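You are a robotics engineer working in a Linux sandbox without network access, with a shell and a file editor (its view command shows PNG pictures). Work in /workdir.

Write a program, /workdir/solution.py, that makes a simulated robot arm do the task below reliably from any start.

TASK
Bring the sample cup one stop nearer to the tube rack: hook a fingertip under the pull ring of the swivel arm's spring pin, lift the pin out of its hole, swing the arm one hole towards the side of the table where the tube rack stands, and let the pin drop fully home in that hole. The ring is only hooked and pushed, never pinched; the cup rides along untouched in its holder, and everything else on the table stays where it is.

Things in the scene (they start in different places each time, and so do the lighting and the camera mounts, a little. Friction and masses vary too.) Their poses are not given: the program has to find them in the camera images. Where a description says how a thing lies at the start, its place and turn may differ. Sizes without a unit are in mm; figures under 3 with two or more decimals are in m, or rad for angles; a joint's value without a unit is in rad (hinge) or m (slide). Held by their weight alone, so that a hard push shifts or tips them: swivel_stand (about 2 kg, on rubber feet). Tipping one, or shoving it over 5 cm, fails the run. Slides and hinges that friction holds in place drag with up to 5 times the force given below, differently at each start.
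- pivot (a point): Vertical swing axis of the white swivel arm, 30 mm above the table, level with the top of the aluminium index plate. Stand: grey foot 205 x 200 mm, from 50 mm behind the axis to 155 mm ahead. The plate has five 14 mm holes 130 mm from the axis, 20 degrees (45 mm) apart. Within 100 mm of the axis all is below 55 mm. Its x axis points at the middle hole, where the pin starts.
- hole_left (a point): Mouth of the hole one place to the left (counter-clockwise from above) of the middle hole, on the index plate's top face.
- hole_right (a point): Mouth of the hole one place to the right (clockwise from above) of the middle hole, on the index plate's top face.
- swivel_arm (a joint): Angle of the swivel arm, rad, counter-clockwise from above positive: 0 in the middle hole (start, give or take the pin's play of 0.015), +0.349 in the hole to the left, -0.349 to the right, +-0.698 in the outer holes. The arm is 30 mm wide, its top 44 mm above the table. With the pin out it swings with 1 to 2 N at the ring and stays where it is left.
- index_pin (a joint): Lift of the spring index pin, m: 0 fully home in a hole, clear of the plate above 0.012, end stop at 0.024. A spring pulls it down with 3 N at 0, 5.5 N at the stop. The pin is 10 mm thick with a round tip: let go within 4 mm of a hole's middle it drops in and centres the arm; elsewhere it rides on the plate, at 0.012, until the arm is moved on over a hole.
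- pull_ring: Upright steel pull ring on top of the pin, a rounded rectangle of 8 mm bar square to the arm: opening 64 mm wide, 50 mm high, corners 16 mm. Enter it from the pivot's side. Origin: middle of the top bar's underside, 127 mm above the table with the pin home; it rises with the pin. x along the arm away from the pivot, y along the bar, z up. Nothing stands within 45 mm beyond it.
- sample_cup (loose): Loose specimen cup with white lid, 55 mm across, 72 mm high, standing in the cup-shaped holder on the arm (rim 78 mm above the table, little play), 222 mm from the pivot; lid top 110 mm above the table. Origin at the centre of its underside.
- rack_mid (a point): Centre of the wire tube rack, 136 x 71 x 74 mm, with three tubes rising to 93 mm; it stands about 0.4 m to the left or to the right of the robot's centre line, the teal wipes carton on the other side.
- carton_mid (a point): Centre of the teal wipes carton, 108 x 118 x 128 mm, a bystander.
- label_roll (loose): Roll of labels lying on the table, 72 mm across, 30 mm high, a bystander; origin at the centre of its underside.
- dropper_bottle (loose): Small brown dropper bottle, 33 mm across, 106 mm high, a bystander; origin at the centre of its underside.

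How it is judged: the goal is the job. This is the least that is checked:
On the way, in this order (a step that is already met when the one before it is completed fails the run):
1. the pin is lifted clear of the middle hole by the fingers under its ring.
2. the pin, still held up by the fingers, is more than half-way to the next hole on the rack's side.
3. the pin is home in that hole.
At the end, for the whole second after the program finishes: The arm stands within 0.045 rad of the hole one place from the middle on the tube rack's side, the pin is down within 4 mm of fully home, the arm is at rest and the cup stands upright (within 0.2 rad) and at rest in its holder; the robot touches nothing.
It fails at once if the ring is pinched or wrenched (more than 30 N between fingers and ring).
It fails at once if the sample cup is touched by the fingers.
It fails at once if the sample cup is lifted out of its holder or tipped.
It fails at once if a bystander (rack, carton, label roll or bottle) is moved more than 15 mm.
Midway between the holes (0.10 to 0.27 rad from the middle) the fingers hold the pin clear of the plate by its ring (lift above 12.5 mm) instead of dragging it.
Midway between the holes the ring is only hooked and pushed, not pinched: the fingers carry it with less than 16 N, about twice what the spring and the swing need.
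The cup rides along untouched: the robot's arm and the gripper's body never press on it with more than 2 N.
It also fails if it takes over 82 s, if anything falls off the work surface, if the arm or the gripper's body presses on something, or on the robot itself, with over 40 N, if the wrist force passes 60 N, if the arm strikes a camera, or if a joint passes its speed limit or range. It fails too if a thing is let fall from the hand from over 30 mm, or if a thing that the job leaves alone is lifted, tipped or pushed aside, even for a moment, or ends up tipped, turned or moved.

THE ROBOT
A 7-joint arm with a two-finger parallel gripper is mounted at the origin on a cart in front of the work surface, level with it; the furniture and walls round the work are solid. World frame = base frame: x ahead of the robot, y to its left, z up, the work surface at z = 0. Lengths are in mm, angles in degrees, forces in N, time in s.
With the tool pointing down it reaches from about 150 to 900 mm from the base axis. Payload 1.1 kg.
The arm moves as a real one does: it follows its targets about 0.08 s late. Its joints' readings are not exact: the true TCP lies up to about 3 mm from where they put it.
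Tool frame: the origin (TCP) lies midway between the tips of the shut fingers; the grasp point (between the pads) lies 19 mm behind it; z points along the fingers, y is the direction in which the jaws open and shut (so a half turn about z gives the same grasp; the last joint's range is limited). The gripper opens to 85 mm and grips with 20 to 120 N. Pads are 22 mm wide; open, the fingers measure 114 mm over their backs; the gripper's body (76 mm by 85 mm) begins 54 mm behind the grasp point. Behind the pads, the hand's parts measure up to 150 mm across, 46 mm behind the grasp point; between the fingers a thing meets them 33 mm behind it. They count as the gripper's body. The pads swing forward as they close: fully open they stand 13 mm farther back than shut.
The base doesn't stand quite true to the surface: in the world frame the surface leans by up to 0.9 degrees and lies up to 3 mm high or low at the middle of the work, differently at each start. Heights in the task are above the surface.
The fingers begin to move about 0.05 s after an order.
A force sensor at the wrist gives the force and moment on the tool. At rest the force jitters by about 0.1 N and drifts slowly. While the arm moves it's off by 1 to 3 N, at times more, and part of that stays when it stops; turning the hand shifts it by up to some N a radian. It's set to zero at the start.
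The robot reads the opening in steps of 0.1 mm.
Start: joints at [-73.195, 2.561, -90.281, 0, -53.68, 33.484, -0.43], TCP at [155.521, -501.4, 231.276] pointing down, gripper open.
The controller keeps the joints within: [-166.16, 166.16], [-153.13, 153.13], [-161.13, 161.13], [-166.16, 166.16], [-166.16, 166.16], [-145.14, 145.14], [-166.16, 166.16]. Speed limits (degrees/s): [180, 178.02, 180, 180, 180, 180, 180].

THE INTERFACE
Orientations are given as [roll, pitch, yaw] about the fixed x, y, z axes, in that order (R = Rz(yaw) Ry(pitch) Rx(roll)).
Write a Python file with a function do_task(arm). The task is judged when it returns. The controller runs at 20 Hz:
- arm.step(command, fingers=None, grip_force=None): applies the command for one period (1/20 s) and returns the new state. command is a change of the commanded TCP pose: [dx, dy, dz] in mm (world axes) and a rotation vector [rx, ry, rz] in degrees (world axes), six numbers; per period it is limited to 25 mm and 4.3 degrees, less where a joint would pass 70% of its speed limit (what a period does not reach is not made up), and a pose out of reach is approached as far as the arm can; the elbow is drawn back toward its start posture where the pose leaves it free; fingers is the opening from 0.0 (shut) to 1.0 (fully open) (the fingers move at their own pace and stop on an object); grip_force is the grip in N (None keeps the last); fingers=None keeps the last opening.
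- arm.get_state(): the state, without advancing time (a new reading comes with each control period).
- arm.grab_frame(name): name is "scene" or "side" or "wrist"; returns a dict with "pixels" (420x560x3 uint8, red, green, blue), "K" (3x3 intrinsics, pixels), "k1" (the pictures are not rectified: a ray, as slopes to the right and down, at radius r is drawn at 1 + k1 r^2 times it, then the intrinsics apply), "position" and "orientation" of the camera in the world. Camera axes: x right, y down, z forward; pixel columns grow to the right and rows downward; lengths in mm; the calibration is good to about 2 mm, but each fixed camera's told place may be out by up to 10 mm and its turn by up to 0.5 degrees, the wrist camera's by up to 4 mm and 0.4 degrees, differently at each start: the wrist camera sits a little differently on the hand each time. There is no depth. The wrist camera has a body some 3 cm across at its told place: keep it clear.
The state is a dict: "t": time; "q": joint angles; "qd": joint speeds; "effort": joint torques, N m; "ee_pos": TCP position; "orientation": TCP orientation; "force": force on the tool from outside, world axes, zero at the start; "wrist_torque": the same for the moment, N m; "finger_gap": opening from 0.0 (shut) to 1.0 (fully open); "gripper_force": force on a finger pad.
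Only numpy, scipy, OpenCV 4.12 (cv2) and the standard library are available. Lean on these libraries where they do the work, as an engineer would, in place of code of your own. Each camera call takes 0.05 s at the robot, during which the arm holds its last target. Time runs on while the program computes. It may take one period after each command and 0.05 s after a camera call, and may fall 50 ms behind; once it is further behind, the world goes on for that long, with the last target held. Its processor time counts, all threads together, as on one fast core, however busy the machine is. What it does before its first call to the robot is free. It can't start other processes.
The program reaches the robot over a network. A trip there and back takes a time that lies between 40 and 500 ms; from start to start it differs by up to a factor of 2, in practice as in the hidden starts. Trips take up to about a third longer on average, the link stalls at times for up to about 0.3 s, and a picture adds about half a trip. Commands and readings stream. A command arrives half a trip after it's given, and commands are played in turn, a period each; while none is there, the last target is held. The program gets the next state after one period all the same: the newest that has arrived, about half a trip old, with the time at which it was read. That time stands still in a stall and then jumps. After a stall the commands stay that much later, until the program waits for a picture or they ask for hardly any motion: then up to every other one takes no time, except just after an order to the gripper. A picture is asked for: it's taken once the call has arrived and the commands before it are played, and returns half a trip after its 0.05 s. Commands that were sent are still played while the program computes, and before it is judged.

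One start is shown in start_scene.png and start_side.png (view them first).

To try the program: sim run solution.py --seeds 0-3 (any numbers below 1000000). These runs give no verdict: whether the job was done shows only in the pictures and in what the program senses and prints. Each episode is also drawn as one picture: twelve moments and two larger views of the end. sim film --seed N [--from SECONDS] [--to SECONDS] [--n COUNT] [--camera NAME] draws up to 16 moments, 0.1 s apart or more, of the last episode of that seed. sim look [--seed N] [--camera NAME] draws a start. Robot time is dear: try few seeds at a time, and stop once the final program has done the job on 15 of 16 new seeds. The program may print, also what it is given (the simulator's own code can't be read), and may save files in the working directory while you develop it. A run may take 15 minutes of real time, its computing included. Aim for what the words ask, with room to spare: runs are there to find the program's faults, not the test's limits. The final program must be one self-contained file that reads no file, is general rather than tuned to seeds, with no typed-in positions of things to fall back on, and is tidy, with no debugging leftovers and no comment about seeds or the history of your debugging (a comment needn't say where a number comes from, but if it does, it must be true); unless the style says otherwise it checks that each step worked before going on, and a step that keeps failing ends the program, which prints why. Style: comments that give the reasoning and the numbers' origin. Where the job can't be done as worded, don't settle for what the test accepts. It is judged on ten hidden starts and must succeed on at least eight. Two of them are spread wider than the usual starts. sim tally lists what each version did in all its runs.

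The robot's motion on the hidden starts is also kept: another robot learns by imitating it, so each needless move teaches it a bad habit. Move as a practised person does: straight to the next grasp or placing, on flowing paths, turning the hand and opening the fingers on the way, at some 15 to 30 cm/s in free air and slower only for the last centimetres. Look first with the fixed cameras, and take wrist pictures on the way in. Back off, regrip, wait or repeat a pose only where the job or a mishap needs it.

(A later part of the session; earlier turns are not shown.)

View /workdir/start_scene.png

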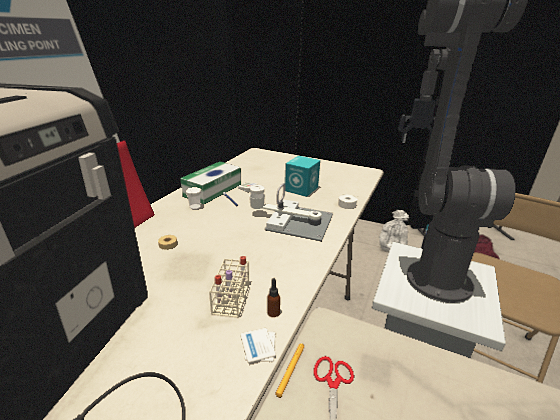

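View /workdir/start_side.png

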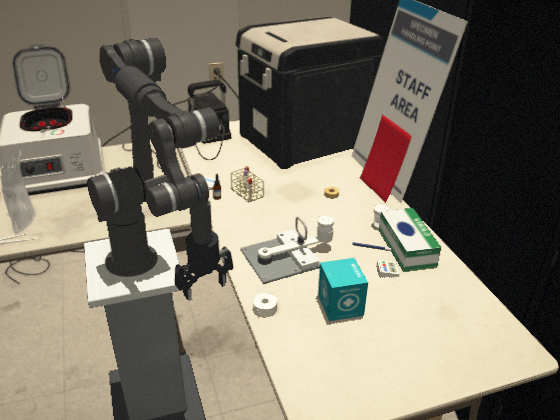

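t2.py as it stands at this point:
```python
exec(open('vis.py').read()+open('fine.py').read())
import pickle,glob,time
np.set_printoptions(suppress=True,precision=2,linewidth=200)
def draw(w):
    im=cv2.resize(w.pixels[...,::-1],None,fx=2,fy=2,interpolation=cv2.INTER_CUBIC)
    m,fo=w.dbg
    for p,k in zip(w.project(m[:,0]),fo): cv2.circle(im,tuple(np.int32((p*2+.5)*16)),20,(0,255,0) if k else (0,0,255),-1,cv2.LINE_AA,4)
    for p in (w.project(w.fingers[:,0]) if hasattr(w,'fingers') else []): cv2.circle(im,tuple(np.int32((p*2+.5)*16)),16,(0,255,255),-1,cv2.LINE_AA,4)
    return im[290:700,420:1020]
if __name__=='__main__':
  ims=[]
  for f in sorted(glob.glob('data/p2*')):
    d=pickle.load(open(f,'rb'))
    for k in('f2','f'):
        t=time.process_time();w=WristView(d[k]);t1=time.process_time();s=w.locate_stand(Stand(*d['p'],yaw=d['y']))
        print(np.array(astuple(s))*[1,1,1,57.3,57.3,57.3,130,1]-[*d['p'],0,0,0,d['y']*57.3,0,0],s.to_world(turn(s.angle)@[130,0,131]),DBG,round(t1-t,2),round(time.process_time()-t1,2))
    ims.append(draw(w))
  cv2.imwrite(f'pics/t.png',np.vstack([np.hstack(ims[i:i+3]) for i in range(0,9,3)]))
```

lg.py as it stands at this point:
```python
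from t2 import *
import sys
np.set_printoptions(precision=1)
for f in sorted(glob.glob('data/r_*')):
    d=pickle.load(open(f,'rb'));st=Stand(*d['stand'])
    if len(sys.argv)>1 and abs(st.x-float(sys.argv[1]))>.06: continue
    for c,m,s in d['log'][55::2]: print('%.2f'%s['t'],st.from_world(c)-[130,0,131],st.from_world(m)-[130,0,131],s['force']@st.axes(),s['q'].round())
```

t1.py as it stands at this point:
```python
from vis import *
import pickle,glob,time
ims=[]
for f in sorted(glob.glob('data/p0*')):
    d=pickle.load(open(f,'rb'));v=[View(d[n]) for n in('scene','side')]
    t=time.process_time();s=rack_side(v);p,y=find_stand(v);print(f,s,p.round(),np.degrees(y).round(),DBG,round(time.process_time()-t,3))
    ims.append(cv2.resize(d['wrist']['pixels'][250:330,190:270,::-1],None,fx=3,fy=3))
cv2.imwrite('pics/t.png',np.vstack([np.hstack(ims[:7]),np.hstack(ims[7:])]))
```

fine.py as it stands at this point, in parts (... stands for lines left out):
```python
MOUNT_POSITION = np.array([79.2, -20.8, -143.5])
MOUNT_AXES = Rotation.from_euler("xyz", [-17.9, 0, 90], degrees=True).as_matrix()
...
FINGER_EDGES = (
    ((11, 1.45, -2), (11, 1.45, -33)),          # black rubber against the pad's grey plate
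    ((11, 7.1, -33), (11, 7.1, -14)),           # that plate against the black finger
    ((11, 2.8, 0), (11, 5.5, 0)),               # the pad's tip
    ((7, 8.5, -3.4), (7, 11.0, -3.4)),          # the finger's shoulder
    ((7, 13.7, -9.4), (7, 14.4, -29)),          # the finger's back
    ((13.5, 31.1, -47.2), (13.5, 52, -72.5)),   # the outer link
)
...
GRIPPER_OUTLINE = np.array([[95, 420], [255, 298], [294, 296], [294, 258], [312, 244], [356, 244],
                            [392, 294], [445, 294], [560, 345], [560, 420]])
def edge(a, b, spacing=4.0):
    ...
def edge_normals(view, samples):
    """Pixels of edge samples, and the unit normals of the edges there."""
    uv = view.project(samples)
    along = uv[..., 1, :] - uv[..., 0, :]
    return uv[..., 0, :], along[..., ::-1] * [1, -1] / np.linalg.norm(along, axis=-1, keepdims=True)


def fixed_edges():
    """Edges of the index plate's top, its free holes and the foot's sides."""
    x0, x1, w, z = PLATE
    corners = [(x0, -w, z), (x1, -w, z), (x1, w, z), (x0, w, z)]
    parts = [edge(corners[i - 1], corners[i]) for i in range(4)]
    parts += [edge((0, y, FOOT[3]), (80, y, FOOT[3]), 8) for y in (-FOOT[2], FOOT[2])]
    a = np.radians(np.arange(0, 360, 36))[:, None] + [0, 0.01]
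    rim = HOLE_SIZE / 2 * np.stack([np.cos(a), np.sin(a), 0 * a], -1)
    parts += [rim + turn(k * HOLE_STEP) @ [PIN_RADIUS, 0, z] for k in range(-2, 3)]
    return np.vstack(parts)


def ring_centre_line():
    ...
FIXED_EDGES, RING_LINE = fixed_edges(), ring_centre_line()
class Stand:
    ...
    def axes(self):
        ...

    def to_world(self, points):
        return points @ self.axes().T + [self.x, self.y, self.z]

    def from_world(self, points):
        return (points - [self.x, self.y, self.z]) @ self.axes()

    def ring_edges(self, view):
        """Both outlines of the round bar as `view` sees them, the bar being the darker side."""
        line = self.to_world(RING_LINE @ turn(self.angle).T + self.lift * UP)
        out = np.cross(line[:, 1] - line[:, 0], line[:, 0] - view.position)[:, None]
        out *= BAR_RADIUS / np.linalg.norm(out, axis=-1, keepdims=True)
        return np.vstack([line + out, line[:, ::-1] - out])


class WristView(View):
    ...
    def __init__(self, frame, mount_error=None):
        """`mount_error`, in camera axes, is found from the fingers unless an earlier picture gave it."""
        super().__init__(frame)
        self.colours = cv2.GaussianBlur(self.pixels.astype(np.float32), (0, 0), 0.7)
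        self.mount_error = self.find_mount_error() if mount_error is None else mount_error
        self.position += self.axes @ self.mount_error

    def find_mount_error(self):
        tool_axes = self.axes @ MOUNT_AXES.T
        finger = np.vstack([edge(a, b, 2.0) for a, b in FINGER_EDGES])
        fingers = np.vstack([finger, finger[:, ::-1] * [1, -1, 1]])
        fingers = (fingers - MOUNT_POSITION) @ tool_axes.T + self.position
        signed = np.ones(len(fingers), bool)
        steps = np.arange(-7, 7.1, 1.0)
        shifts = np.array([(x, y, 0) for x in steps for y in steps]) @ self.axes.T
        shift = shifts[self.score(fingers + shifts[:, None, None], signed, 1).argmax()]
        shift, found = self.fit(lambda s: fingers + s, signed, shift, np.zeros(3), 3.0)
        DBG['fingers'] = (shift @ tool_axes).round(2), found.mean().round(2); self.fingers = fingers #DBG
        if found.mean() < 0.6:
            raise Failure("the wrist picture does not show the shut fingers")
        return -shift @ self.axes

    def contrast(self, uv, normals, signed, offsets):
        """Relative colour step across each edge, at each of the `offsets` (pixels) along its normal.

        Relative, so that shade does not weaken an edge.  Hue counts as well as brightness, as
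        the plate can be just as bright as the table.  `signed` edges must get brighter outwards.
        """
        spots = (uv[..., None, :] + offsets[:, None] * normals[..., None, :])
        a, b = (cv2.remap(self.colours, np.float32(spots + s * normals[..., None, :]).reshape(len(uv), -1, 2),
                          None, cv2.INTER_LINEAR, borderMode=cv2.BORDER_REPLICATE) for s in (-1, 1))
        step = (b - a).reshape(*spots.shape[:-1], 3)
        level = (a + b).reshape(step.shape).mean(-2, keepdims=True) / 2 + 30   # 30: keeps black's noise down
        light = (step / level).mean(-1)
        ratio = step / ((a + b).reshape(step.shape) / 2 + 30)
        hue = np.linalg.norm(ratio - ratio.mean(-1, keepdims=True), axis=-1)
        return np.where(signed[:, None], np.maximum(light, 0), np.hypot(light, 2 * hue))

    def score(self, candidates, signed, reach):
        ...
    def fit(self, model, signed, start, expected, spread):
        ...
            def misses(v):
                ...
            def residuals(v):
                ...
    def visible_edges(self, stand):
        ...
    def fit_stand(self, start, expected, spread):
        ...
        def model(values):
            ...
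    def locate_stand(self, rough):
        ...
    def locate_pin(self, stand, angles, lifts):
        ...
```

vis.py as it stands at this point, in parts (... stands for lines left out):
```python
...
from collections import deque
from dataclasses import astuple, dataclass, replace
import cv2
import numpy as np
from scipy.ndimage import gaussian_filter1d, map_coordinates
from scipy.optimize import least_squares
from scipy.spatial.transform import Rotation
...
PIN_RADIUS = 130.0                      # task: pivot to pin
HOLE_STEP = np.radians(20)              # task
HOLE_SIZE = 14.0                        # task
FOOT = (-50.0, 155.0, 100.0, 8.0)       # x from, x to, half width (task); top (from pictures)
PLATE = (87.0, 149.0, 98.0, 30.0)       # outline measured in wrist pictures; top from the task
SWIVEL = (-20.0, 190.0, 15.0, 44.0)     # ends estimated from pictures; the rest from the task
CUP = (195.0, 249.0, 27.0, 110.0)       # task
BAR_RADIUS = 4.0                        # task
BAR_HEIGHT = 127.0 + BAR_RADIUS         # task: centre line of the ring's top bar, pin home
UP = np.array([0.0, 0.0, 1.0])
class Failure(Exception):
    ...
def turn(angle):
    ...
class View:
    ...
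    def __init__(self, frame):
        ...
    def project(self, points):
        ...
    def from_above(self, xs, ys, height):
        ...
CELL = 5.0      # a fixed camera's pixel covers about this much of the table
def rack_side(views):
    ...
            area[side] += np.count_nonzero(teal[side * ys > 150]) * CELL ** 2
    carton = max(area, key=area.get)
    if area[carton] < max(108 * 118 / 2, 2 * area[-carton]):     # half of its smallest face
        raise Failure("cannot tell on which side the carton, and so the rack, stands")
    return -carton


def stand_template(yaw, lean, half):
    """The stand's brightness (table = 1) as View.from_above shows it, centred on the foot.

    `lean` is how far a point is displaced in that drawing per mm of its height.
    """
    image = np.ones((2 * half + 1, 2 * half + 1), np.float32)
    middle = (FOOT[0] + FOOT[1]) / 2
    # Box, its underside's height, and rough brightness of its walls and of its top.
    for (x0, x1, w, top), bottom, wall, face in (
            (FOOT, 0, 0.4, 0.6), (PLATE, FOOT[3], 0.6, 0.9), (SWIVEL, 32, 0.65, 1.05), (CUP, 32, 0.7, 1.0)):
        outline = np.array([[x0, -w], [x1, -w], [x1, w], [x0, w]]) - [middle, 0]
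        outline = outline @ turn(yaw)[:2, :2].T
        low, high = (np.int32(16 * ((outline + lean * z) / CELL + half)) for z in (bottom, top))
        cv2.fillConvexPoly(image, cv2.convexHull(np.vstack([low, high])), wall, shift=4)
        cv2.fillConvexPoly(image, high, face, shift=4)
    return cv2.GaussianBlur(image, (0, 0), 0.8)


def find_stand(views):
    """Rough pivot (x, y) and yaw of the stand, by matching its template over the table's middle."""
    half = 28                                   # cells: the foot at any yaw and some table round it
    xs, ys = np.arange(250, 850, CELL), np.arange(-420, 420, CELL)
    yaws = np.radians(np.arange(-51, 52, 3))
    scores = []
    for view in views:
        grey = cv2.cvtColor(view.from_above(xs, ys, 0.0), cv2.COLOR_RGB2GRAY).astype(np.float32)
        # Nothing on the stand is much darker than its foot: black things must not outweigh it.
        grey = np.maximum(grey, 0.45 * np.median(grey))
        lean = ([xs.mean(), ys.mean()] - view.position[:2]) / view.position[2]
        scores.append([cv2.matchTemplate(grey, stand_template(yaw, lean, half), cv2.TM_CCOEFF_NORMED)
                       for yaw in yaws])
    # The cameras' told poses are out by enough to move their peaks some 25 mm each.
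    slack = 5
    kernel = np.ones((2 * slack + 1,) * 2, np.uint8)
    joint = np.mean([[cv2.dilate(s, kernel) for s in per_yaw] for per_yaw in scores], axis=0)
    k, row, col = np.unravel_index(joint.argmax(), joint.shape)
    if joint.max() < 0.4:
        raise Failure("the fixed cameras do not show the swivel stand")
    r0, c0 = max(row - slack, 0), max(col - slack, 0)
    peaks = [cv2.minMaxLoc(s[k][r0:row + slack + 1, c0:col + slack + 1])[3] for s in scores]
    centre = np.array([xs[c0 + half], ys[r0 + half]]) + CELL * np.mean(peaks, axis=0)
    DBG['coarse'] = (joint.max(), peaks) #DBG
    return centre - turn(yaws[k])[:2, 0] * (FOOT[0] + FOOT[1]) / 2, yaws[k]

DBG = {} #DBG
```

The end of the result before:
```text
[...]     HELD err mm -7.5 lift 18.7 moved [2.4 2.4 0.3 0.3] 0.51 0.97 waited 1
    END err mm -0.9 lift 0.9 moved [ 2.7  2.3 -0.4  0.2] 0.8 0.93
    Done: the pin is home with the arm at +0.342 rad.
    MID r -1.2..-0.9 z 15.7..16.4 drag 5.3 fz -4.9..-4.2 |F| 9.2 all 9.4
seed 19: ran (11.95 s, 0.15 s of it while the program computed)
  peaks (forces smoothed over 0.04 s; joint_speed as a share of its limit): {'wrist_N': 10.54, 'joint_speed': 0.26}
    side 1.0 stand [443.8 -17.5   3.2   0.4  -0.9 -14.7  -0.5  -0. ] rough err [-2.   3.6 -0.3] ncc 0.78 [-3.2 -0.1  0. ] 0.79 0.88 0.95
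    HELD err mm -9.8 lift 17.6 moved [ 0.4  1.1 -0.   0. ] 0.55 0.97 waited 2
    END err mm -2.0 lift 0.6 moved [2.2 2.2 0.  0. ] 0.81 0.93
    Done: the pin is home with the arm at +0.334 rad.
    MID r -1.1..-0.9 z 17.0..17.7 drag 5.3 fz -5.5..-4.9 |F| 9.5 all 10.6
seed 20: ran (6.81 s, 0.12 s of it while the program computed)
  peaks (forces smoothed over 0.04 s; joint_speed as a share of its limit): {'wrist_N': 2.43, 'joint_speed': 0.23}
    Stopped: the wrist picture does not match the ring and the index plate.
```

```bash
cd /workdir; cat > t5.py <<'E'
from t2 import *
import os
fs=sorted(glob.glob('data/r_*'),key=os.path.getmtime);ims=[]
d=pickle.load(open(fs[-1],'rb'));print(d['rough'],d['coarse'],d['fingers'],d['fit'])
w=WristView(d['frames'][0])
try:w.locate_stand(Stand(*d['rough']))
except Failure:pass
ims+=[draw(w),cv2.resize(w.pixels[...,::-1],(600,410)),cv2.resize(d['views'][1]['pixels'][...,::-1],(600,410))]
for k in(-7,-3,0):
    d=pickle.load(open(fs[k],'rb'));w=WristView(d['frames'][1],WristView(d['frames'][0]).mount_error);w.locate_pin(Stand(*d['stand']),d['goal']+np.arange(-.15,.151,.01),(13,16,19,22));ims.append(draw(w))
cv2.imwrite(f'pics/t.png',np.vstack([np.hstack(ims[i:i+3]) for i in range(0,6,3)]))
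E
python3 t5.py; python3 lg.py 432.5 | sed -n 10,45p | cut -c1-90
```

View /workdir/pics/t.png

```text
(np.float64(452.5719494253849), np.float64(20.247637702754552), 0.0, 0.0, 0.0, np.float64(-0.05235987755982989), 0.0, 0.0) (np.float32(0.47229582), [(10, 9), (10, 10)]) (array([-0.42,  1.59, -4.31]), np.float64(0.99)) (np.float64(0.29), np.float64(0.4))
5.39 [-33.6  -7.5  10.7] [-69.5  -2.1  31.9] [-0.3 -0.2 -0. ] [  46.  -10. -128.  -49.  -4
5.49 [-21.6  -9.4   3.7] [-69.3  -1.9  31.8] [-0.4 -0.4  0.1] [  46.  -10. -128.  -49.  -4
5.62 [-13.2 -10.7  -1.3] [-64.9  -1.8  29.3] [-0.9 -0.  -0.9] [  46.   -9. -127.  -49.  -4
5.72 [ -7.2 -11.6  -4.8] [-53.8  -3.8  22.9] [-0.8 -0.9  0.4] [  44.   -8. -127.  -50.  -4
5.82 [ -2.2 -12.4  -7.2] [-40.4  -6.9  14.6] [-0.5 -0.7  0. ] [  42.   -6. -127.  -51.  -3
5.90 [ -0.1 -12.7  -6.4] [-29.6  -9.1   7.9] [-0.3  0.1 -0.9] [  41.   -5. -126.  -51.  -3
6.00 [  0.  -12.7  -3.4] [-18.5 -11.1   1.2] [-1.2  0.6 -0.8] [  39.   -3. -126.  -52.  -3
6.11 [  0.  -12.7  -0.2] [-10.5 -12.1  -3.4] [-0.7 -0.3 -0. ] [  38.   -2. -125.  -53.  -3
6.22 [  0.  -12.7   3. ] [ -5.6 -12.3  -5.7] [-0.5  0.1  0.5] [  38.   -1. -125.  -53.  -3
6.31 [  0.  -12.7   6.1] [ -1.9 -12.5  -6.9] [-0.1 -0.2  0.3] [  37.   -1. -125.  -53.  -3
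6.42 [  0.  -12.7   9.3] [  0.4 -11.9  -5.7] [-0.3 -0.3 -0. ] [  37.   -1. -125.  -53.  -3
6.52 [  0.  -12.7  12.5] [  0.4 -12.1  -4.3] [-0.4  0.9 -3.8] [  37.   -1. -124.  -53.  -3
6.57 [ -0.1 -13.5  15.3] [ -0.1 -12.5  -3.3] [-1.2  1.1 -4. ] [  37.   -1. -124.  -53.  -3
6.57 [ -0.5 -17.2  16.4] [ -0.1 -12.5  -3.3] [-1.2  1.1 -4. ] [  37.   -1. -124.  -53.  -3
6.57 [ -1.4 -22.7  16.5] [ -0.1 -12.5  -3.3] [-1.2  1.1 -4. ] [  37.   -1. -124.  -53.  -3
6.91 [ -2.5 -28.3  16.5] [  0.2 -13.2   9. ] [-3.   0.8 -3.9] [  37.   -2. -124.  -52.  -3
7.01 [ -3.9 -33.9  16.5] [  0.2 -13.1   9.5] [-3.2  0.5 -4.4] [  37.   -2. -124.  -52.  -3
7.10 [ -5.5 -39.4  16.5] [  0.1 -13.2   9.7] [-2.   0.9 -4.9] [  37.   -2. -124.  -52.  -3
7.21 [ -7.3 -44.8  16.5] [  0.  -13.1  12.6] [-1.4  0.1 -5.1] [  37.   -2. -124.  -51.  -3
7.29 [ -9.4 -50.1  16.5] [ -0.1 -13.3  15.4] [-1.3  0.7 -4.9] [  37.   -3. -123.  -51.  -3
7.38 [-11.4 -54.6  16.5] [  0.1 -14.1  18.8] [-2.2  1.3 -5.1] [  37.   -3. -124.  -51.  -3
7.48 [-12.2 -56.5  16.5] [ -0.4 -18.   19.8] [-1.2  2.8 -5.1] [  37.   -4. -124.  -51.  -4
8.50 [-12.3 -56.7  16.5] [-12.6 -56.9  16.7] [-3.9  2.7 -4.8] [  35.   -9. -129.  -51.  -4
8.62 [-12.4 -56.8  15.9] [-12.6 -56.9  16.7] [-3.9  2.6 -4.9] [  35.   -9. -129.  -51.  -4
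8.72 [-12.7 -56.8  13.3] [-12.6 -56.9  16.7] [-3.8  2.7 -4.8] [  35.   -9. -129.  -51.  -4
8.82 [-13.1 -56.7   9.4] [-12.6 -56.9  16.7] [-3.8  2.5 -4.9] [  35.   -9. -129.  -51.  -4
8.92 [-13.5 -56.5   5.3] [-12.6 -56.8  16.7] [-3.8  2.4 -4.9] [  35.   -9. -129.  -51.  -4
9.01 [-13.8 -56.4   1.2] [-12.6 -56.9  16.7] [-3.8  2.5 -4.9] [  35.   -9. -129.  -51.  -4
9.10 [-14.2 -56.2  -2.8] [-12.6 -56.8  16.6] [-3.8  2.1 -4.4] [  35.   -9. -129.  -51.  -4
9.19 [-14.6 -56.1  -6.9] [-12.4 -57.2  14.7] [-5.5  3.9 -3.9] [  35.   -8. -129.  -51.  -4
9.31 [-16.4 -55.1  -9.1] [-12.6 -57.8   9.7] [-5.7  4.1 -4.3] [  35.   -8. -129.  -51.  -4
9.41 [-23.1 -51.   -4.4] [-12.8 -58.    5.6] [-5.8  3.7 -3.8] [  35.   -7. -129.  -52.  -4
9.50 [-33.1 -44.9   4.8] [-13. -58.   2.] [-4.9  3.7 -3.3] [  35.   -7. -129.  -52.  -40. 
9.59 [-43.4 -38.6  14.3] [-13.2 -58.   -1.5] [-4.4  2.8 -3.5] [  35.   -7. -130.  -53.  -4
9.71 [-53.7 -32.3  23.9] [-13.2 -58.5  -5.1] [-0.2 -0.6 -0.2] [  35.   -6. -130.  -53.  -4
9.79 [-62.6 -26.8  32.2] [-15.6 -56.   -6.8] [ 0.6 -0.8 -0.5] [  36.   -6. -130.  -54.  -4
Traceback (most recent call last):
  File "/workdir/lg.py", line 5, in <module>
    d=pickle.load(open(f,'rb'));st=Stand(*d['stand'])
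                                          ~^^^^^^^^^
KeyError: 'stand'
```

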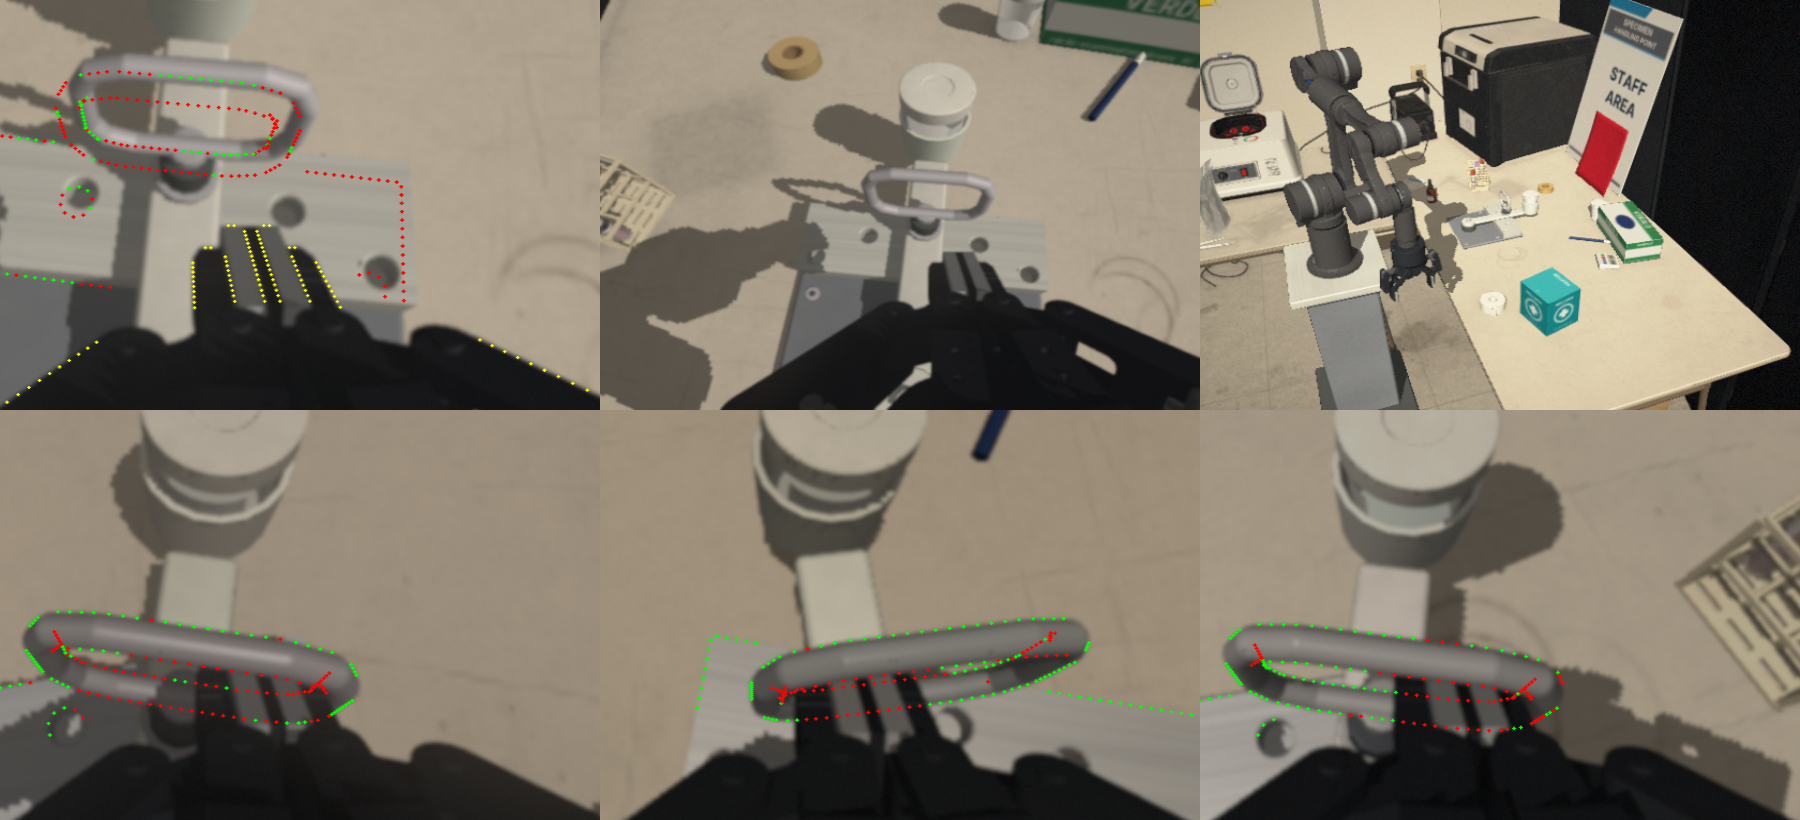

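```bash
cd /workdir; mkdir -p looks; for s in $(seq 21 76); do p=$(sim look --seed $s --camera side | grep -o '/workdir/[^ ]*png'); cp $p looks/$s.png; done; python3 - <<'E'
import cv2,numpy as np
ims=[]
for s in range(21,77):
    im=cv2.imread(f'looks/{s}.png');im=cv2.resize(im,(560,420))[140:350,190:420].copy();cv2.putText(im,str(s),(170,200),0,.7,(0,0,255),2);ims.append(im)
cv2.imwrite('pics/t.png',np.vstack([np.hstack(ims[i:i+8]) for i in range(0,56,8)]))
E
```

View /workdir/pics/t.png

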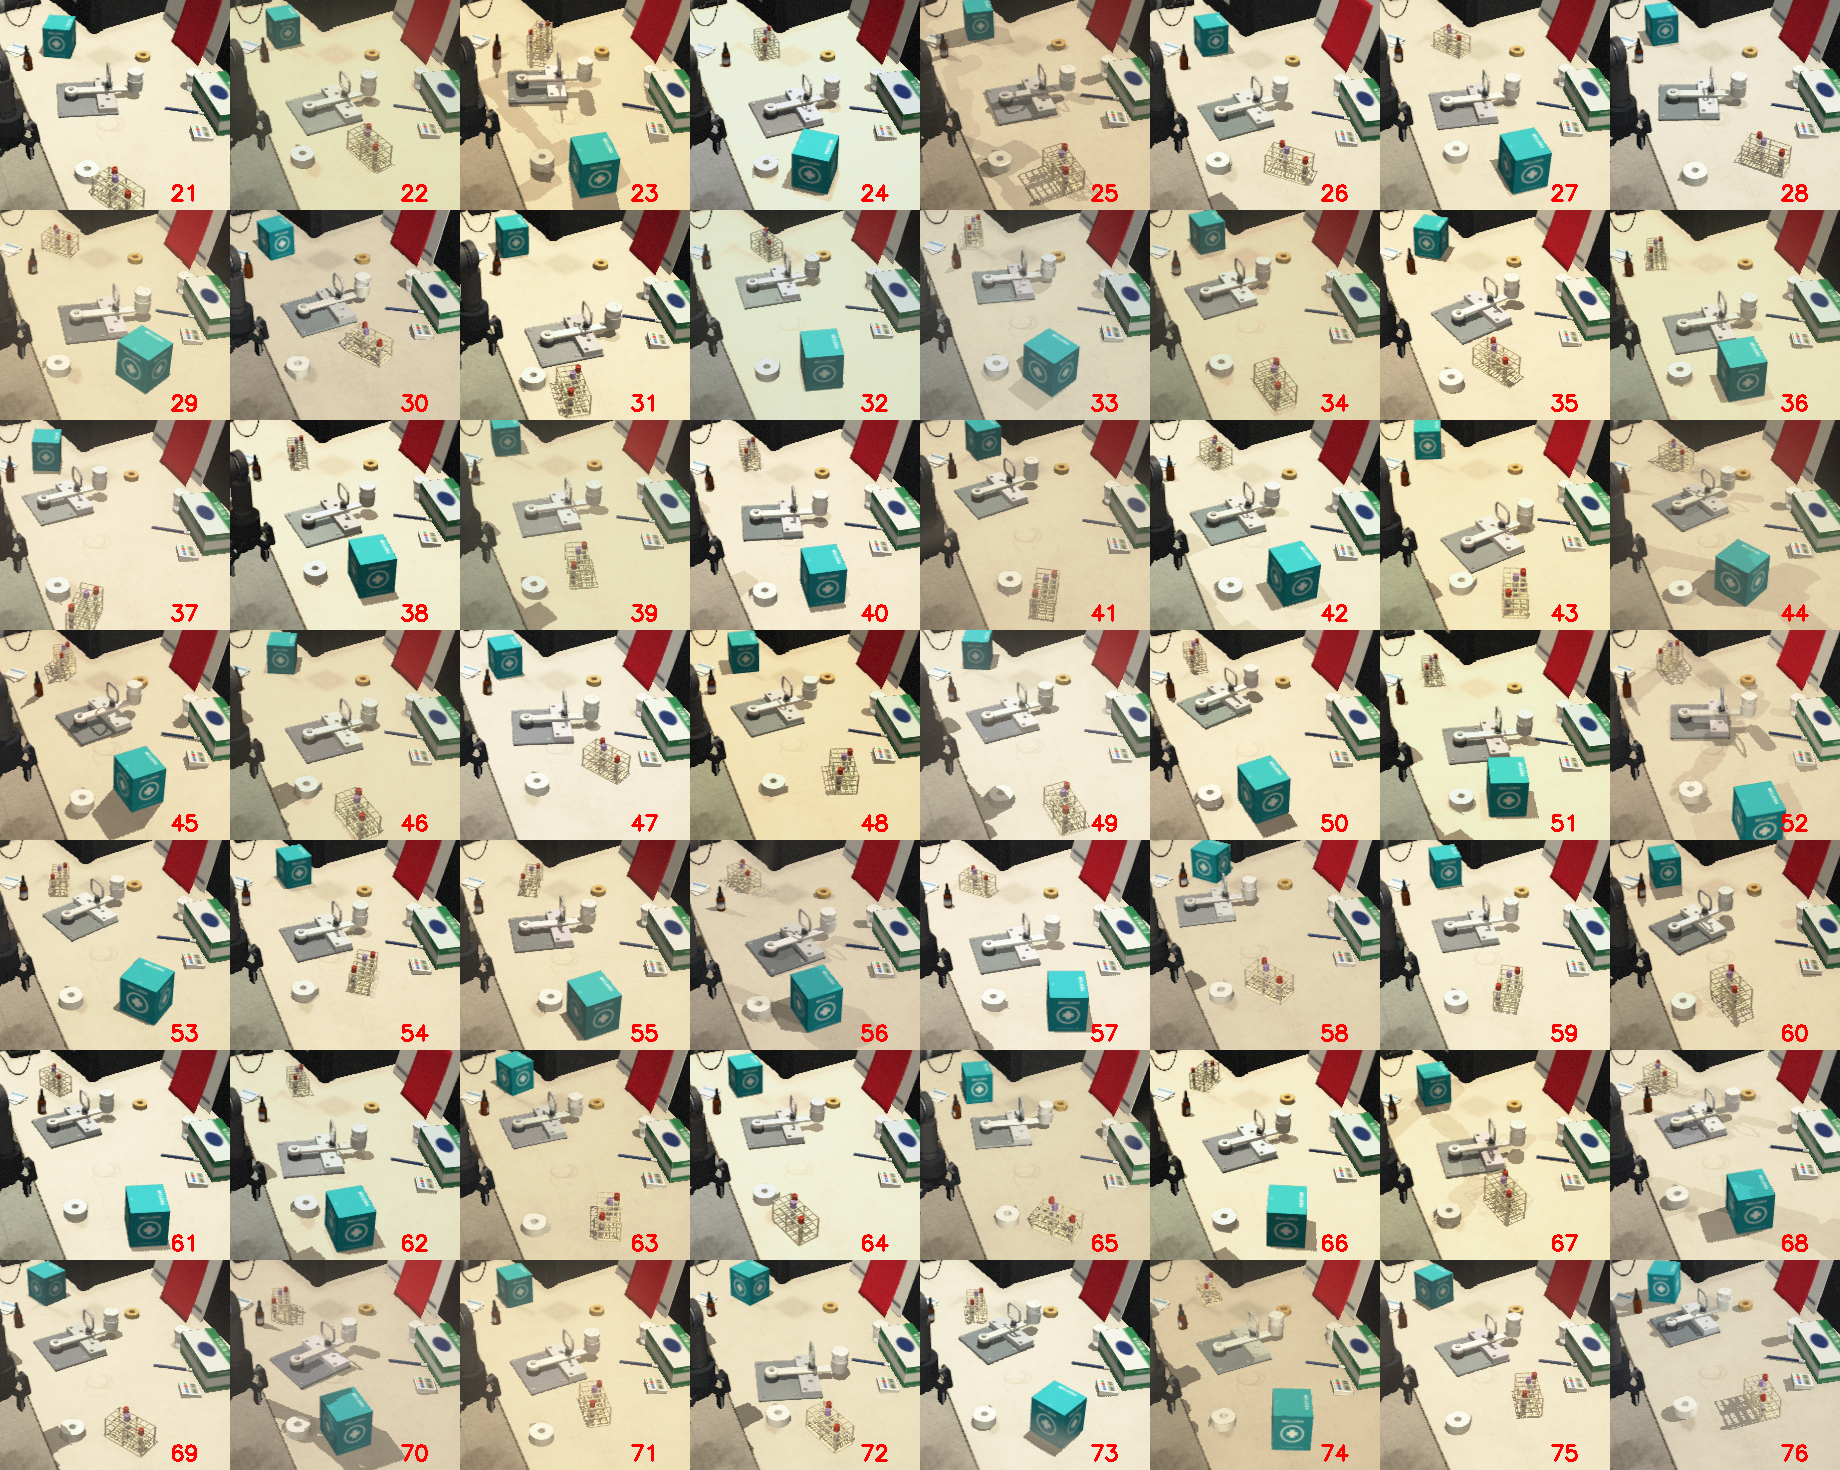

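```bash
cd /workdir; python3 - <<'E'
s=open('fine.py').read()
s=s.replace('''"""Both outlines of the round bar as `view` sees them, the bar being the darker side."""''','''"""Both outlines of the round bar as `view` sees them."""''').replace('line[:, ::-1] - out','line - out')
s=s.replace("        signed = np.ones(len(fingers), bool)\n","").replace("None], signed, 1).argmax()]","None], 1, signed=True).argmax()]").replace("fingers + s, signed, shift, np.zeros(3), 3.0)","fingers + s, shift, np.zeros(3), 3.0, signed=True)")
s=s[:s.index('    def contrast')]+'''    def contrast(self, uv, normals, offsets, signed):
        """Relative colour step across each edge, at each of the `offsets` (pixels) along its normal.

        Relative, so that shade does not weaken an edge.  `signed` edges must get brighter along
        the normal.  For the others hue counts too: by the light, plate and ring can be darker
        than the table, brighter, or just as bright.
        """
        def colours_at(distances):
            spots = np.float32(uv[..., None, :] + distances[:, None] * normals[..., None, :])
            return cv2.remap(self.colours, spots.reshape(len(uv), -1, 2), None, cv2.INTER_LINEAR,
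                             borderMode=cv2.BORDER_REPLICATE).reshape(*spots.shape[:-1], 3)

        before, after = colours_at(offsets - 1), colours_at(offsets + 1)
        step, level = after - before, (after + before) / 2 + 30     # 30 keeps the noise in black down
        light = (step / level.mean(-2, keepdims=True)).mean(-1)
        if signed:
            return np.maximum(light, 0)
        ratio = step / level
        return np.hypot(light, 2 * np.linalg.norm(ratio - ratio.mean(-1, keepdims=True), axis=-1))

    def score(self, candidates, reach, signed=False):
        """For each candidate set of edge samples, how well it lies within `reach` pixels of edges."""
        best = self.contrast(*edge_normals(self, candidates), np.array([-reach, reach]) / 2, signed).max(-1)
        return (best / (best + 0.1)).mean(-1)       # saturating: many faint edges beat a few shadows

    def fit(self, model, start, expected, spread, signed=False):
        """Pull the edges model(values) onto the picture's, values being `expected` +- `spread`.

        Returns the values and which samples ended within a pixel of an edge.
        """
        values = np.array(start, float)
        for reach in (5.0, 3.0, 2.0, 2.0):
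            offsets = np.arange(-reach, reach + 0.1, 0.25)
            uv, normals = edge_normals(self, model(values))
            strength = gaussian_filter1d(self.contrast(uv, normals, offsets, signed), 1.5, mode="nearest")
            inner = strength[:, 1:-1]
            peaks = inner * ((inner >= strength[:, :-2]) & (inner > strength[:, 2:]))
            # Prefer near peaks, or a faint true edge would lose against a shadow beside it.
            merit = peaks / (peaks + 0.1) * np.exp(-0.5 * (offsets[1:-1] / reach) ** 2)
            seen = peaks.max(1) > 0.02
            target = uv + offsets[1:-1][merit.argmax(1), None] * normals

            def misses(v):
                return ((self.project(model(v)[:, 0]) - target) * normals).sum(1)

            def residuals(v):
                # A Cauchy loss, written out so that it spares the terms for `expected`.
                miss = misses(v)[seen] / (0.25 * reach)
                return np.r_[np.sign(miss) * np.sqrt(np.log1p(miss ** 2)), (v - expected) / spread]

            values = least_squares(residuals, values, x_scale=spread, max_nfev=6).x
        return values, seen & (np.abs(misses(values)) < 1.0)

    def plate_in_sight(self, stand):
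        """Those of the fixed edges that gripper, ring and swivel arm leave in sight."""
        hidden = self.gripper.copy()
        for u, v in self.project(stand.ring_edges(self)[:, 0]):
            cv2.circle(hidden, (round(u), round(v)), 7, 1, -1)
        uv = self.project(stand.to_world(FIXED_EDGES[:, 0]))
        beside_arm = np.abs(FIXED_EDGES[:, 0] @ turn(stand.angle)[:, 1]) > SWIVEL[2] + 7
        return FIXED_EDGES[beside_arm & (map_coordinates(hidden, uv.T[::-1], order=0, cval=1) == 0)]

    def ring_in_sight(self, stand):
        """Which of the ring's edges lie neither within its own outline nor behind the fingers."""
        points = stand.ring_edges(self)[:, 0]
        bar = points.reshape(2, -1, 3).mean(0) - self.position
        rays = (points - self.position) / np.linalg.norm(points - self.position, axis=1, keepdims=True)
        on_outline = ((bar ** 2).sum(1) - (rays @ bar.T) ** 2).min(1) > (0.9 * BAR_RADIUS) ** 2
        on_gripper = map_coordinates(self.gripper, self.project(points).T[::-1], order=0) > 0
        return on_outline & ~(on_gripper & (points[:, 2] < points[:, 2].mean()))

    def fit_stand(self, start, expected, spread):
        """Fit the ring, the plate and the foot together."""
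        fixed, in_sight = self.plate_in_sight(start), self.ring_in_sight(start)

        def model(values):
            stand = Stand(*values)
            return np.vstack([stand.to_world(fixed), stand.ring_edges(self)[in_sight]])

        values, found = self.fit(model, astuple(start), astuple(expected), np.array(astuple(spread)))
        DBG['fit'] = found[len(fixed):].mean().round(2), found[:len(fixed)].mean().round(2); self.dbg = model(values), found #DBG
        if min(part.mean() for part in np.split(found, [len(fixed)])) < 0.6:
            raise Failure("the wrist picture does not match the ring and the index plate")
        return Stand(*values)

    def locate_stand(self, rough):
        """The stand's exact pose, the pin being in the middle hole, given the fixed cameras' guess."""
        # The ring first, as it is small enough for the guessed yaw to do.  Its shadow or a
        # highlight can pass for it, so keep its few best places and let the plate choose.
        shifts = level_grid(39, 3.0)
        ring_scores = self.score(rough.ring_edges(self)[::2] + shifts[:, None, None], 2)
        best = np.argsort(ring_scores)[-8:]
        pin = rough.to_world(np.array([PIN_RADIUS, 0, 0]))
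        # Turning about the pin, or sliding along the ray to the ring, moves only the plate.
        ray = pin + BAR_HEIGHT * UP - self.position
        options = [Stand(*(pin + z * ray / ray[2] - turn(yaw)[:, 0] * PIN_RADIUS), yaw=yaw)
                   for yaw in rough.yaw + np.radians(np.arange(-9, 9.1, 1.5)) for z in (-5, 3, 11)]
        plates = np.array([option.to_world(FIXED_EDGES[::2]) for option in options])
        scores = np.array([ring_scores[i] + self.score(plates + shifts[i], 2) for i in best])
        i, k = np.unravel_index(scores.argmax(), scores.shape)
        start = options[k].shifted(shifts[best[i]])
        # Spreads: table height and lean plus the robot's own errors, and the pin's play (task).
        return self.fit_stand(start, replace(start, z=0.0), Stand(30, 30, 4, 0.008, 0.008, 0.1, 0.01, 0.01))

    def locate_pin(self, stand, angles, lifts):
        """The stand again, seeking the arm's angle and the pin's lift near the values listed."""
        # A stiff hinge drags the stand a few mm over the table, so first find the plate anew.
        fixed = self.plate_in_sight(replace(stand, angle=np.mean(angles), lift=np.mean(lifts)))
        shifts = level_grid(14, 2.0)
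        options = [replace(stand, yaw=stand.yaw + yaw) for yaw in np.radians([-3, -1.5, 0, 1.5, 3])]
        scores = np.array([self.score(option.to_world(fixed) + shifts[:, None, None], 1) for option in options])
        k, i = np.unravel_index(scores.argmax(), scores.shape)
        options = [replace(options[k].shifted(shifts[i]), angle=a, lift=h) for a in angles for h in lifts]
        start = options[self.score(np.array([option.ring_edges(self) for option in options]), 2).argmax()]
        return self.fit_stand(start, start, Stand(4, 4, 1.5, 0.015, 0.008, 0.02, 0.1, 10))
'''
s=s.replace('''    def ring_edges(self''','''    def shifted(self, shift):
        return replace(self, x=self.x + shift[0], y=self.y + shift[1])

    def ring_edges(self''')
s=s.replace('''def fixed_edges''','''def level_grid(reach, step):
    """Shifts in x and y of up to `reach` either way."""
    steps = np.arange(-reach, reach + step / 2, step)
    return np.array([(x, y, 0.0) for x in steps for y in steps])


def fixed_edges''')
s=s.replace('''        steps = np.arange(-7, 7.1, 1.0)
        shifts = np.array([(x, y, 0) for x in steps for y in steps]) @ self.axes.T
''','''        shifts = level_grid(9, 1.0) @ self.axes.T
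''').replace('''        self.mount_error = self.find''','''        self.gripper = cv2.fillPoly(np.zeros(self.pixels.shape[:2], np.uint8), [GRIPPER_OUTLINE], 1)
        self.mount_error = self.find''')
open('fine.py','w').write(s)

s=open('vis.py').read()
s=s.replace('''"""The stand's brightness (table = 1) as View.from_above shows it, centred on the foot.''','''"""The stand's tones (see table_tones) as View.from_above shows it, centred on the foot.''')
s=s.replace("np.ones((2 * half + 1, 2 * half + 1), np.float32)","np.zeros((2 * half + 1, 2 * half + 1, 2), np.float32)")
s=s.replace('''    # Box, its underside's height, and rough brightness of its walls and of its top.
    for (x0, x1, w, top), bottom, wall, face in (
            (FOOT, 0, 0.4, 0.6), (PLATE, FOOT[3], 0.6, 0.9), (SWIVEL, 32, 0.65, 1.05), (CUP, 32, 0.7, 1.0)):
''','''    # Box, its underside's height, and by eye: the darkness of its walls and top, and its blueness.
    for (x0, x1, w, top), bottom, wall, face, blue in (
            (FOOT, 0, 0.5, 0.4, 0.4), (PLATE, FOOT[3], 0.3, 0.1, 0.3),
            (SWIVEL, 32, 0.2, -0.05, 0.1), (CUP, 32, 0.2, 0.0, 0.2)):
''').replace("), wall, shift","), (wall, blue), shift").replace("high, face, shift","high, (face, blue), shift")
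s=s.replace('''        grey = cv2.cvtColor(view.from_above(xs, ys, 0.0), cv2.COLOR_RGB2GRAY).astype(np.float32)
        # Nothing on the stand is much darker than its foot: black things must not outweigh it.
        grey = np.maximum(grey, 0.45 * np.median(grey))
''','''        tones = table_tones(view.from_above(xs, ys, 0.0))
''').replace("matchTemplate(grey","matchTemplate(tones")
s=s.replace('''def stand_template''','''def table_tones(picture):
    """How much darker and how much bluer than the beige table each pixel is.

    Shadows are as dark as the stand's grey foot but not as blue.  Both tones are clipped to
    the stand's own range, so that black or teal things do not outweigh it.
    """
    relative = (picture + 1.0) / np.median(picture + 1.0, axis=(0, 1))
    darkness = np.minimum(1 - relative.mean(-1), 0.5)
    blueness = np.clip(2 * np.log(relative[..., 2] / relative[..., 0]), -0.1, 0.5)
    return np.dstack([darkness, blueness]).astype(np.float32)


def stand_template''')
s=s.replace("DBG['coarse'] = (joint.max(), peaks)","j = joint.max(0); j[max(row - 16, 0):row + 24, max(col - 16, 0):col + 24] = 0; DBG['coarse'] = (joint.max(), j.max())")
open('vis.py','w').write(s)
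E
cat > t6.py <<'E'
from t2 import *
import os,sys
np.set_printoptions(precision=1);seen=set()
for f in sorted(glob.glob('data/r_*'),key=os.path.getmtime)+glob.glob('old/r_*'):
    if f.split('/')[1] in seen: continue
    seen.add(f.split('/')[1]);d=pickle.load(open(f,'rb'));V=[]
    for v in d['views']:o=View.__new__(View);o.__dict__=v;V.append(o)
    p,y=find_stand(V);g=rack_side(V)*HOLE_STEP;assert g==d['goal'];k=np.array([1,1,1,57.3,57.3,57.3,130*np.sign(g),1])
    out=['%.2f/%.2f'%DBG['coarse']]
    try:
        w=WristView(d['frames'][0]);t=time.process_time();st=w.locate_stand(Stand(*p,yaw=y));t=time.process_time()-t
        out+=[round(st.x,1),np.array([p[0]-st.x,p[1]-st.y,57.3*(y-st.yaw)]),DBG['fingers'][1],'|',*DBG['fit'],'%.2fs'%t]
        if 'stand' in d:o=Stand(*d['stand']);out+=[st.to_world(turn(st.angle)@[130,0,131])-o.to_world(turn(o.angle)@[130,0,131])]
        if 'stand' in d and 'peek' not in d:
          for fr,an,li in((d['frames'][1],g+np.arange(-.15,.151,.01),(13,16,19,22)),(d['frames'][-1],g+np.arange(-.45,.46,.015),(0,4,8,12))):
            st=WristView(fr,w.mount_error).locate_pin(st,an,li);out+=['| %.1f %.1f'%((st.angle-g)*k[6],st.lift),*DBG['fit']]
    except Failure: out+=['FAIL',*DBG['fit']]
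    print(*out)
E
python3 t6.py
```

```text
0.68/0.28 426.9 [-2.6 20.8 -1.3] 0.83 | 0.85 0.96 0.10s [ 0.  -0.  -0.1] | -5.3 22.9 0.7 0.97 | 0.9 -0.2 0.79 0.96
0.57/0.27 491.2 [-8.  -6.1  1.3] 0.84 | 0.97 0.95 0.10s [-0.   0.1 -0. ] | -4.1 20.1 0.95 0.9 | 0.9 -0.5 0.94 0.91
0.59/0.30 476.5 [-5.8 -1.2 -1.3] 0.74 | 0.92 0.91 0.10s [-0.1  0.  -0. ] | -3.7 19.9 0.9 0.91 | 1.2 -0.6 0.94 0.92
0.67/0.28 443.2 [-2.1  3.3 -1. ] 0.87 | 0.81 0.9 0.10s [ 0.   0.  -0.1] | -2.3 18.3 0.67 0.91 | -0.4 0.2 0.81 0.88
0.55/0.26 432.5 [-7.4 -2.5 -3.1] 1.0 | 0.94 0.95 0.11s [-0.  0. -0.] | -0.2 16.1 0.85 0.9 | 1.4 -0.1 0.9 0.92
0.60/0.46 426.4 [-1.1 -6.7 -1.8] 0.77 | 0.9 0.96 0.10s [-0.1  0.   0. ] | -5.4 18.2 0.92 0.93 | 0.5 -0.1 0.93 0.96
0.60/0.25 498.2 [-0.4  8.1 -1.3] 0.83 | 0.88 0.95 0.09s [-0.1  0.   0.1] | -10.3 24.6 0.92 0.92 | 0.2 0.2 0.9 0.96
0.67/0.24 485.9 [-4.2 12.  -1. ] 0.78 | 0.86 0.93 0.10s [-0.1 -0.  -0. ] | -7.5 18.3 0.92 1.0 | -0.9 0.4 0.83 0.91
0.77/0.30 443.7 [-4.4  3.6 -0.2] 0.79 | 0.93 0.92 0.09s [-0.  0. -0.] | -9.7 17.4 0.92 1.0 | -2.1 0.5 0.85 0.95
0.60/0.27 450.0 [ -2.5 -13.4  -1.4] 0.99 | 0.75 0.78 0.10s
0.70/0.28 454.3 [-7.5  2.8  0.8] 0.77 | 0.9 0.98 0.11s [-0. -0. -0.]
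0.62/0.25 413.9 [-5.2 12.1 -0.7] 0.96 | 0.93 0.89 0.10s [-0. -0. -0.]
0.74/0.28 440.8 [ 3.5  1.7 -1.1] 1.0 | 0.94 0.93 0.11s [ 0.   0.  -0.1] | -2.0 13.3 0.94 1.0 | 2.0 0.2 0.97 0.96
0.52/0.22 412.2 [  5.9 -12.8  -1.2] 0.81 | 0.91 0.95 0.10s [-0.   0.  -0.1] | -9.5 18.4 0.95 1.0 | 0.6 0.2 0.95 0.92
0.61/0.28 445.2 [-9.6  7.5 -0.2] 0.94 | 0.9 0.93 0.09s [ 0. -0. -0.] | -5.5 13.0 0.89 1.0 | 0.1 -0.4 0.92 0.93
0.66/0.26 433.1 [-12.5  11.3  -1.1] 0.79 | 0.94 0.95 0.10s [-0. -0. -0.]
0.59/0.27 502.8 [-3.5 -0.8 -1.5] 0.92 | 0.96 0.94 0.09s [0. 0. 0.] | -2.7 18.2 0.96 1.0 | -0.3 -0.1 0.95 0.96
0.72/0.27 459.8 [18.   3.  -2.4] 0.9 | 0.91 0.96 0.10s [-0.  0. -0.]
```

```bash
cd /workdir; mv data/r_* old/;(cat vis.py fine.py mot.py spy.py; echo PEEK=0) > dev.py; R(){ sim run dev.py --seeds $1 | grep -v -e drawn -e printed -e ' run$'; }; R 20 | tee /tmp/o; grep -q Traceback /tmp/o || for s in 23 25 44 52 56 70 74 76; do R $s; done
```

```text
seed 20: ran (10.98 s, 0.3 s of it while the program computed)
  peaks (forces smoothed over 0.04 s; joint_speed as a share of its limit): {'wrist_N': 8.53, 'joint_speed': 0.21}
    side 1.0 stand [449.6  28.3   0.3  -0.7  -0.4   1.4   0.2  -0. ] rough err [ -2.1 -13.3  -1.4] ncc 0.60 [-0.5  1.6 -4.2] 0.97 0.79 0.78
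    HELD err mm -3.4 lift 15.7 moved [2.3 1.9 1.2 0. ] 0.87 0.97 waited 0
    END err mm 1.3 lift -0.2 moved [1.4 1.4 1.1 0. ] 0.79 0.9
    Done: the pin is home with the arm at +0.359 rad.
    MID r -0.8..-0.4 z 16.5..17.3 drag 3.2 fz -5.1..-4.1 |F| 7.8 all 7.8
seed 23: ran (11.93 s, 0.24 s of it while the program computed)
  peaks (forces smoothed over 0.04 s; joint_speed as a share of its limit): {'wrist_N': 8.8, 'joint_speed': 0.34}
    side 1.0 stand [439.5  62.9   4.4  -0.8  -0.6 -12.9  -0.   -0. ] rough err [-13.3   0.5   0.9] ncc 0.70 [-1.8  1.9 -5. ] 0.77 0.95 0.95
    HELD err mm -14.2 lift 16.2 moved [1.6 2.1 0.1 0.3] 0.84 1.0 waited 0
    END err mm -2.9 lift -0.1 moved [ 4.9  5.8 -0.1  0.7] 0.89 0.91
    Done: the pin is home with the arm at +0.327 rad.
    MID r -1.9..-1.8 z 17.7..17.7 drag 4.9 fz -4.8..-4.8 |F| 7.3 all 8.6
seed 25: ran (16.63 s, 0.45 s of it while the program computed)
  peaks (forces smoothed over 0.04 s; joint_speed as a share of its limit): {'wrist_N': 8.3, 'joint_speed': 0.25}
    side -1.0 stand [479.1 -89.7   3.9  -0.5   0.2  -3.7  -1.   -0. ] rough err [-8.8  5.1 -2.3] ncc 0.68 [-3.2 -0.7 -1.9] 0.92 0.94 0.98
    HELD err mm -18.6 lift 20.8 moved [ 1.  -8.2 -0.8 -1.8] 0.86 1.0 waited 0
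    END err mm -5.5 lift 10.2 moved [  2.2 -12.6   0.   -2.4] 0.92 0.99
    Not home: the arm is at -0.307 rad and the pin 10.2 mm up.
    HELD err mm -4.0 lift 19.6 moved [  2.6 -15.1  -0.8  -2.8] 0.95 0.98 waited 6
    END err mm -2.0 lift -0.3 moved [  3.3 -16.4  -0.1  -3. ] 0.89 1.0
    Done: the pin is home with the arm at -0.334 rad.
    MID r -1.6..-1.1 z 15.6..16.2 drag 4.8 fz -4.5..-3.6 |F| 8.1 all 8.5
seed 44: ran (11.22 s, 0.27 s of it while the program computed)
  peaks (forces smoothed over 0.04 s; joint_speed as a share of its limit): {'wrist_N': 8.59, 'joint_speed': 0.22}
    side 1.0 stand [479.4  38.   -0.4  -1.2   0.1  16.7  -0.2  -0. ] rough err [ 4.9 -6.6 -1.7] ncc 0.77 [-1.9 -0.9 -3.3] 0.96 0.91 0.98
    HELD err mm 0.6 lift 18.9 moved [ 1.1  1.6  2.1 -0. ] 0.93 0.92 waited 0
    END err mm 1.9 lift -0.2 moved [ 0.5  0.5  1.3 -0. ] 0.9 0.97
    Done: the pin is home with the arm at +0.363 rad.
    MID r 1.2..1.2 z 19.5..19.6 drag 1.8 fz -5.3..-4.6 |F| 8.3 all 8.3
seed 52: ran (12.27 s, 0.27 s of it while the program computed)
  peaks (forces smoothed over 0.04 s; joint_speed as a share of its limit): {'wrist_N': 8.68, 'joint_speed': 0.27}
    side 1.0 stand [488.8  23.1   0.7  -0.1   0.1 -16.3  -0.1  -0. ] rough err [ 3.8 -1.8 -1.7] ncc 0.71 [-3.2  0.9 -0.5] 0.91 0.86 0.9
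    HELD err mm -8.2 lift 18.1 moved [ 1.5  0.9 -0.1  0. ] 0.91 0.97 waited 2
    END err mm 1.6 lift -0.3 moved [ 3.2  2.1 -0.2 -0. ] 0.92 0.91
    Done: the pin is home with the arm at +0.361 rad.
    MID r -1.4..-1.4 z 18.2..18.6 drag 2.9 fz -4.7..-4.5 |F| 6.2 all 8.7
seed 56: ran (11.15 s, 0.29 s of it while the program computed)
  peaks (forces smoothed over 0.04 s; joint_speed as a share of its limit): {'wrist_N': 9.76, 'joint_speed': 0.27}
    side 1.0 stand [483.1 -92.4   2.9  -0.7   0.2   8.2   0.4   0. ] rough err [ 5.1 -0.8  0.8] ncc 0.74 [0.5 3.1 1.3] 0.77 0.94 0.97
    HELD err mm -1.3 lift 20.6 moved [1.  0.8 1.2 0. ] 0.97 0.95 waited 0
    END err mm 2.1 lift -0.3 moved [0.6 0.4 0.8 0. ] 0.9 0.98
    Done: the pin is home with the arm at +0.365 rad.
    MID r 1.3..1.4 z 19.7..19.9 drag 5.0 fz -5.1..-4.9 |F| 9.3 all 10.0
seed 70: ran (11.1 s, 0.28 s of it while the program computed)
  peaks (forces smoothed over 0.04 s; joint_speed as a share of its limit): {'wrist_N': 9.1, 'joint_speed': 0.24}
    side 1.0 stand [431.1 -65.   -3.4   0.   -0.6  16.3   0.1  -0. ] rough err [ 8.2 18.9 -1.3] ncc 0.77 [-1.4 -1.8 -3. ] 0.86 0.83 0.92
    HELD err mm -3.8 lift 20.9 moved [1.2 1.2 0.7 0.2] 0.92 1.0 waited 0
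    END err mm 1.6 lift -0.1 moved [ 0.5  0.9 -0.2  0.1] 0.89 0.94
    Done: the pin is home with the arm at +0.361 rad.
    MID r 1.3..1.4 z 20.4..20.5 drag 4.9 fz -5.6..-4.8 |F| 8.1 all 9.5
seed 74: ran (11.82 s, 0.3 s of it while the program computed)
  peaks (forces smoothed over 0.04 s; joint_speed as a share of its limit): {'wrist_N': 9.72, 'joint_speed': 0.2}
    side 1.0 stand [478.5   8.7   3.   -1.3  -0.    6.2   0.5  -0. ] rough err [11.8  0.8 -0.2] ncc 0.75 [0.8 1.8 0.7] 0.83 0.86 0.93
    HELD err mm 0.2 lift 18.2 moved [-0.  -0.1  3.1  0.7] 0.68 0.95 waited 1
    END err mm 1.2 lift -0.5 moved [-0.1  0.3  1.5  0. ] 0.71 0.94
    Done: the pin is home with the arm at +0.358 rad.
    MID r 1.1..1.4 z 19.3..19.6 drag 4.4 fz -5.0..-4.4 |F| 9.4 all 9.9
seed 76: ran (11.17 s, 0.37 s of it while the program computed)
  peaks (forces smoothed over 0.04 s; joint_speed as a share of its limit): {'wrist_N': 9.22, 'joint_speed': 0.34}
    side -1.0 stand [480.6 147.4   4.8  -0.4  -0.4   8.2  -0.8  -0. ] rough err [ 2.2 -5.4 -2.2] ncc 0.61 [-3.  -0.2 -1.6] 0.92 0.97 0.98
    HELD err mm -1.4 lift 21.4 moved [ 1.1 -1.7  0.1 -0.2] 0.88 0.94 waited 0
    END err mm 1.8 lift -0.7 moved [ 0.8 -0.9  0.8 -0.2] 0.92 0.96
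    Done: the pin is home with the arm at -0.363 rad.
    MID r 1.7..1.8 z 19.5..19.6 drag 3.7 fz -5.5..-4.6 |F| 9.1 all 9.2
```

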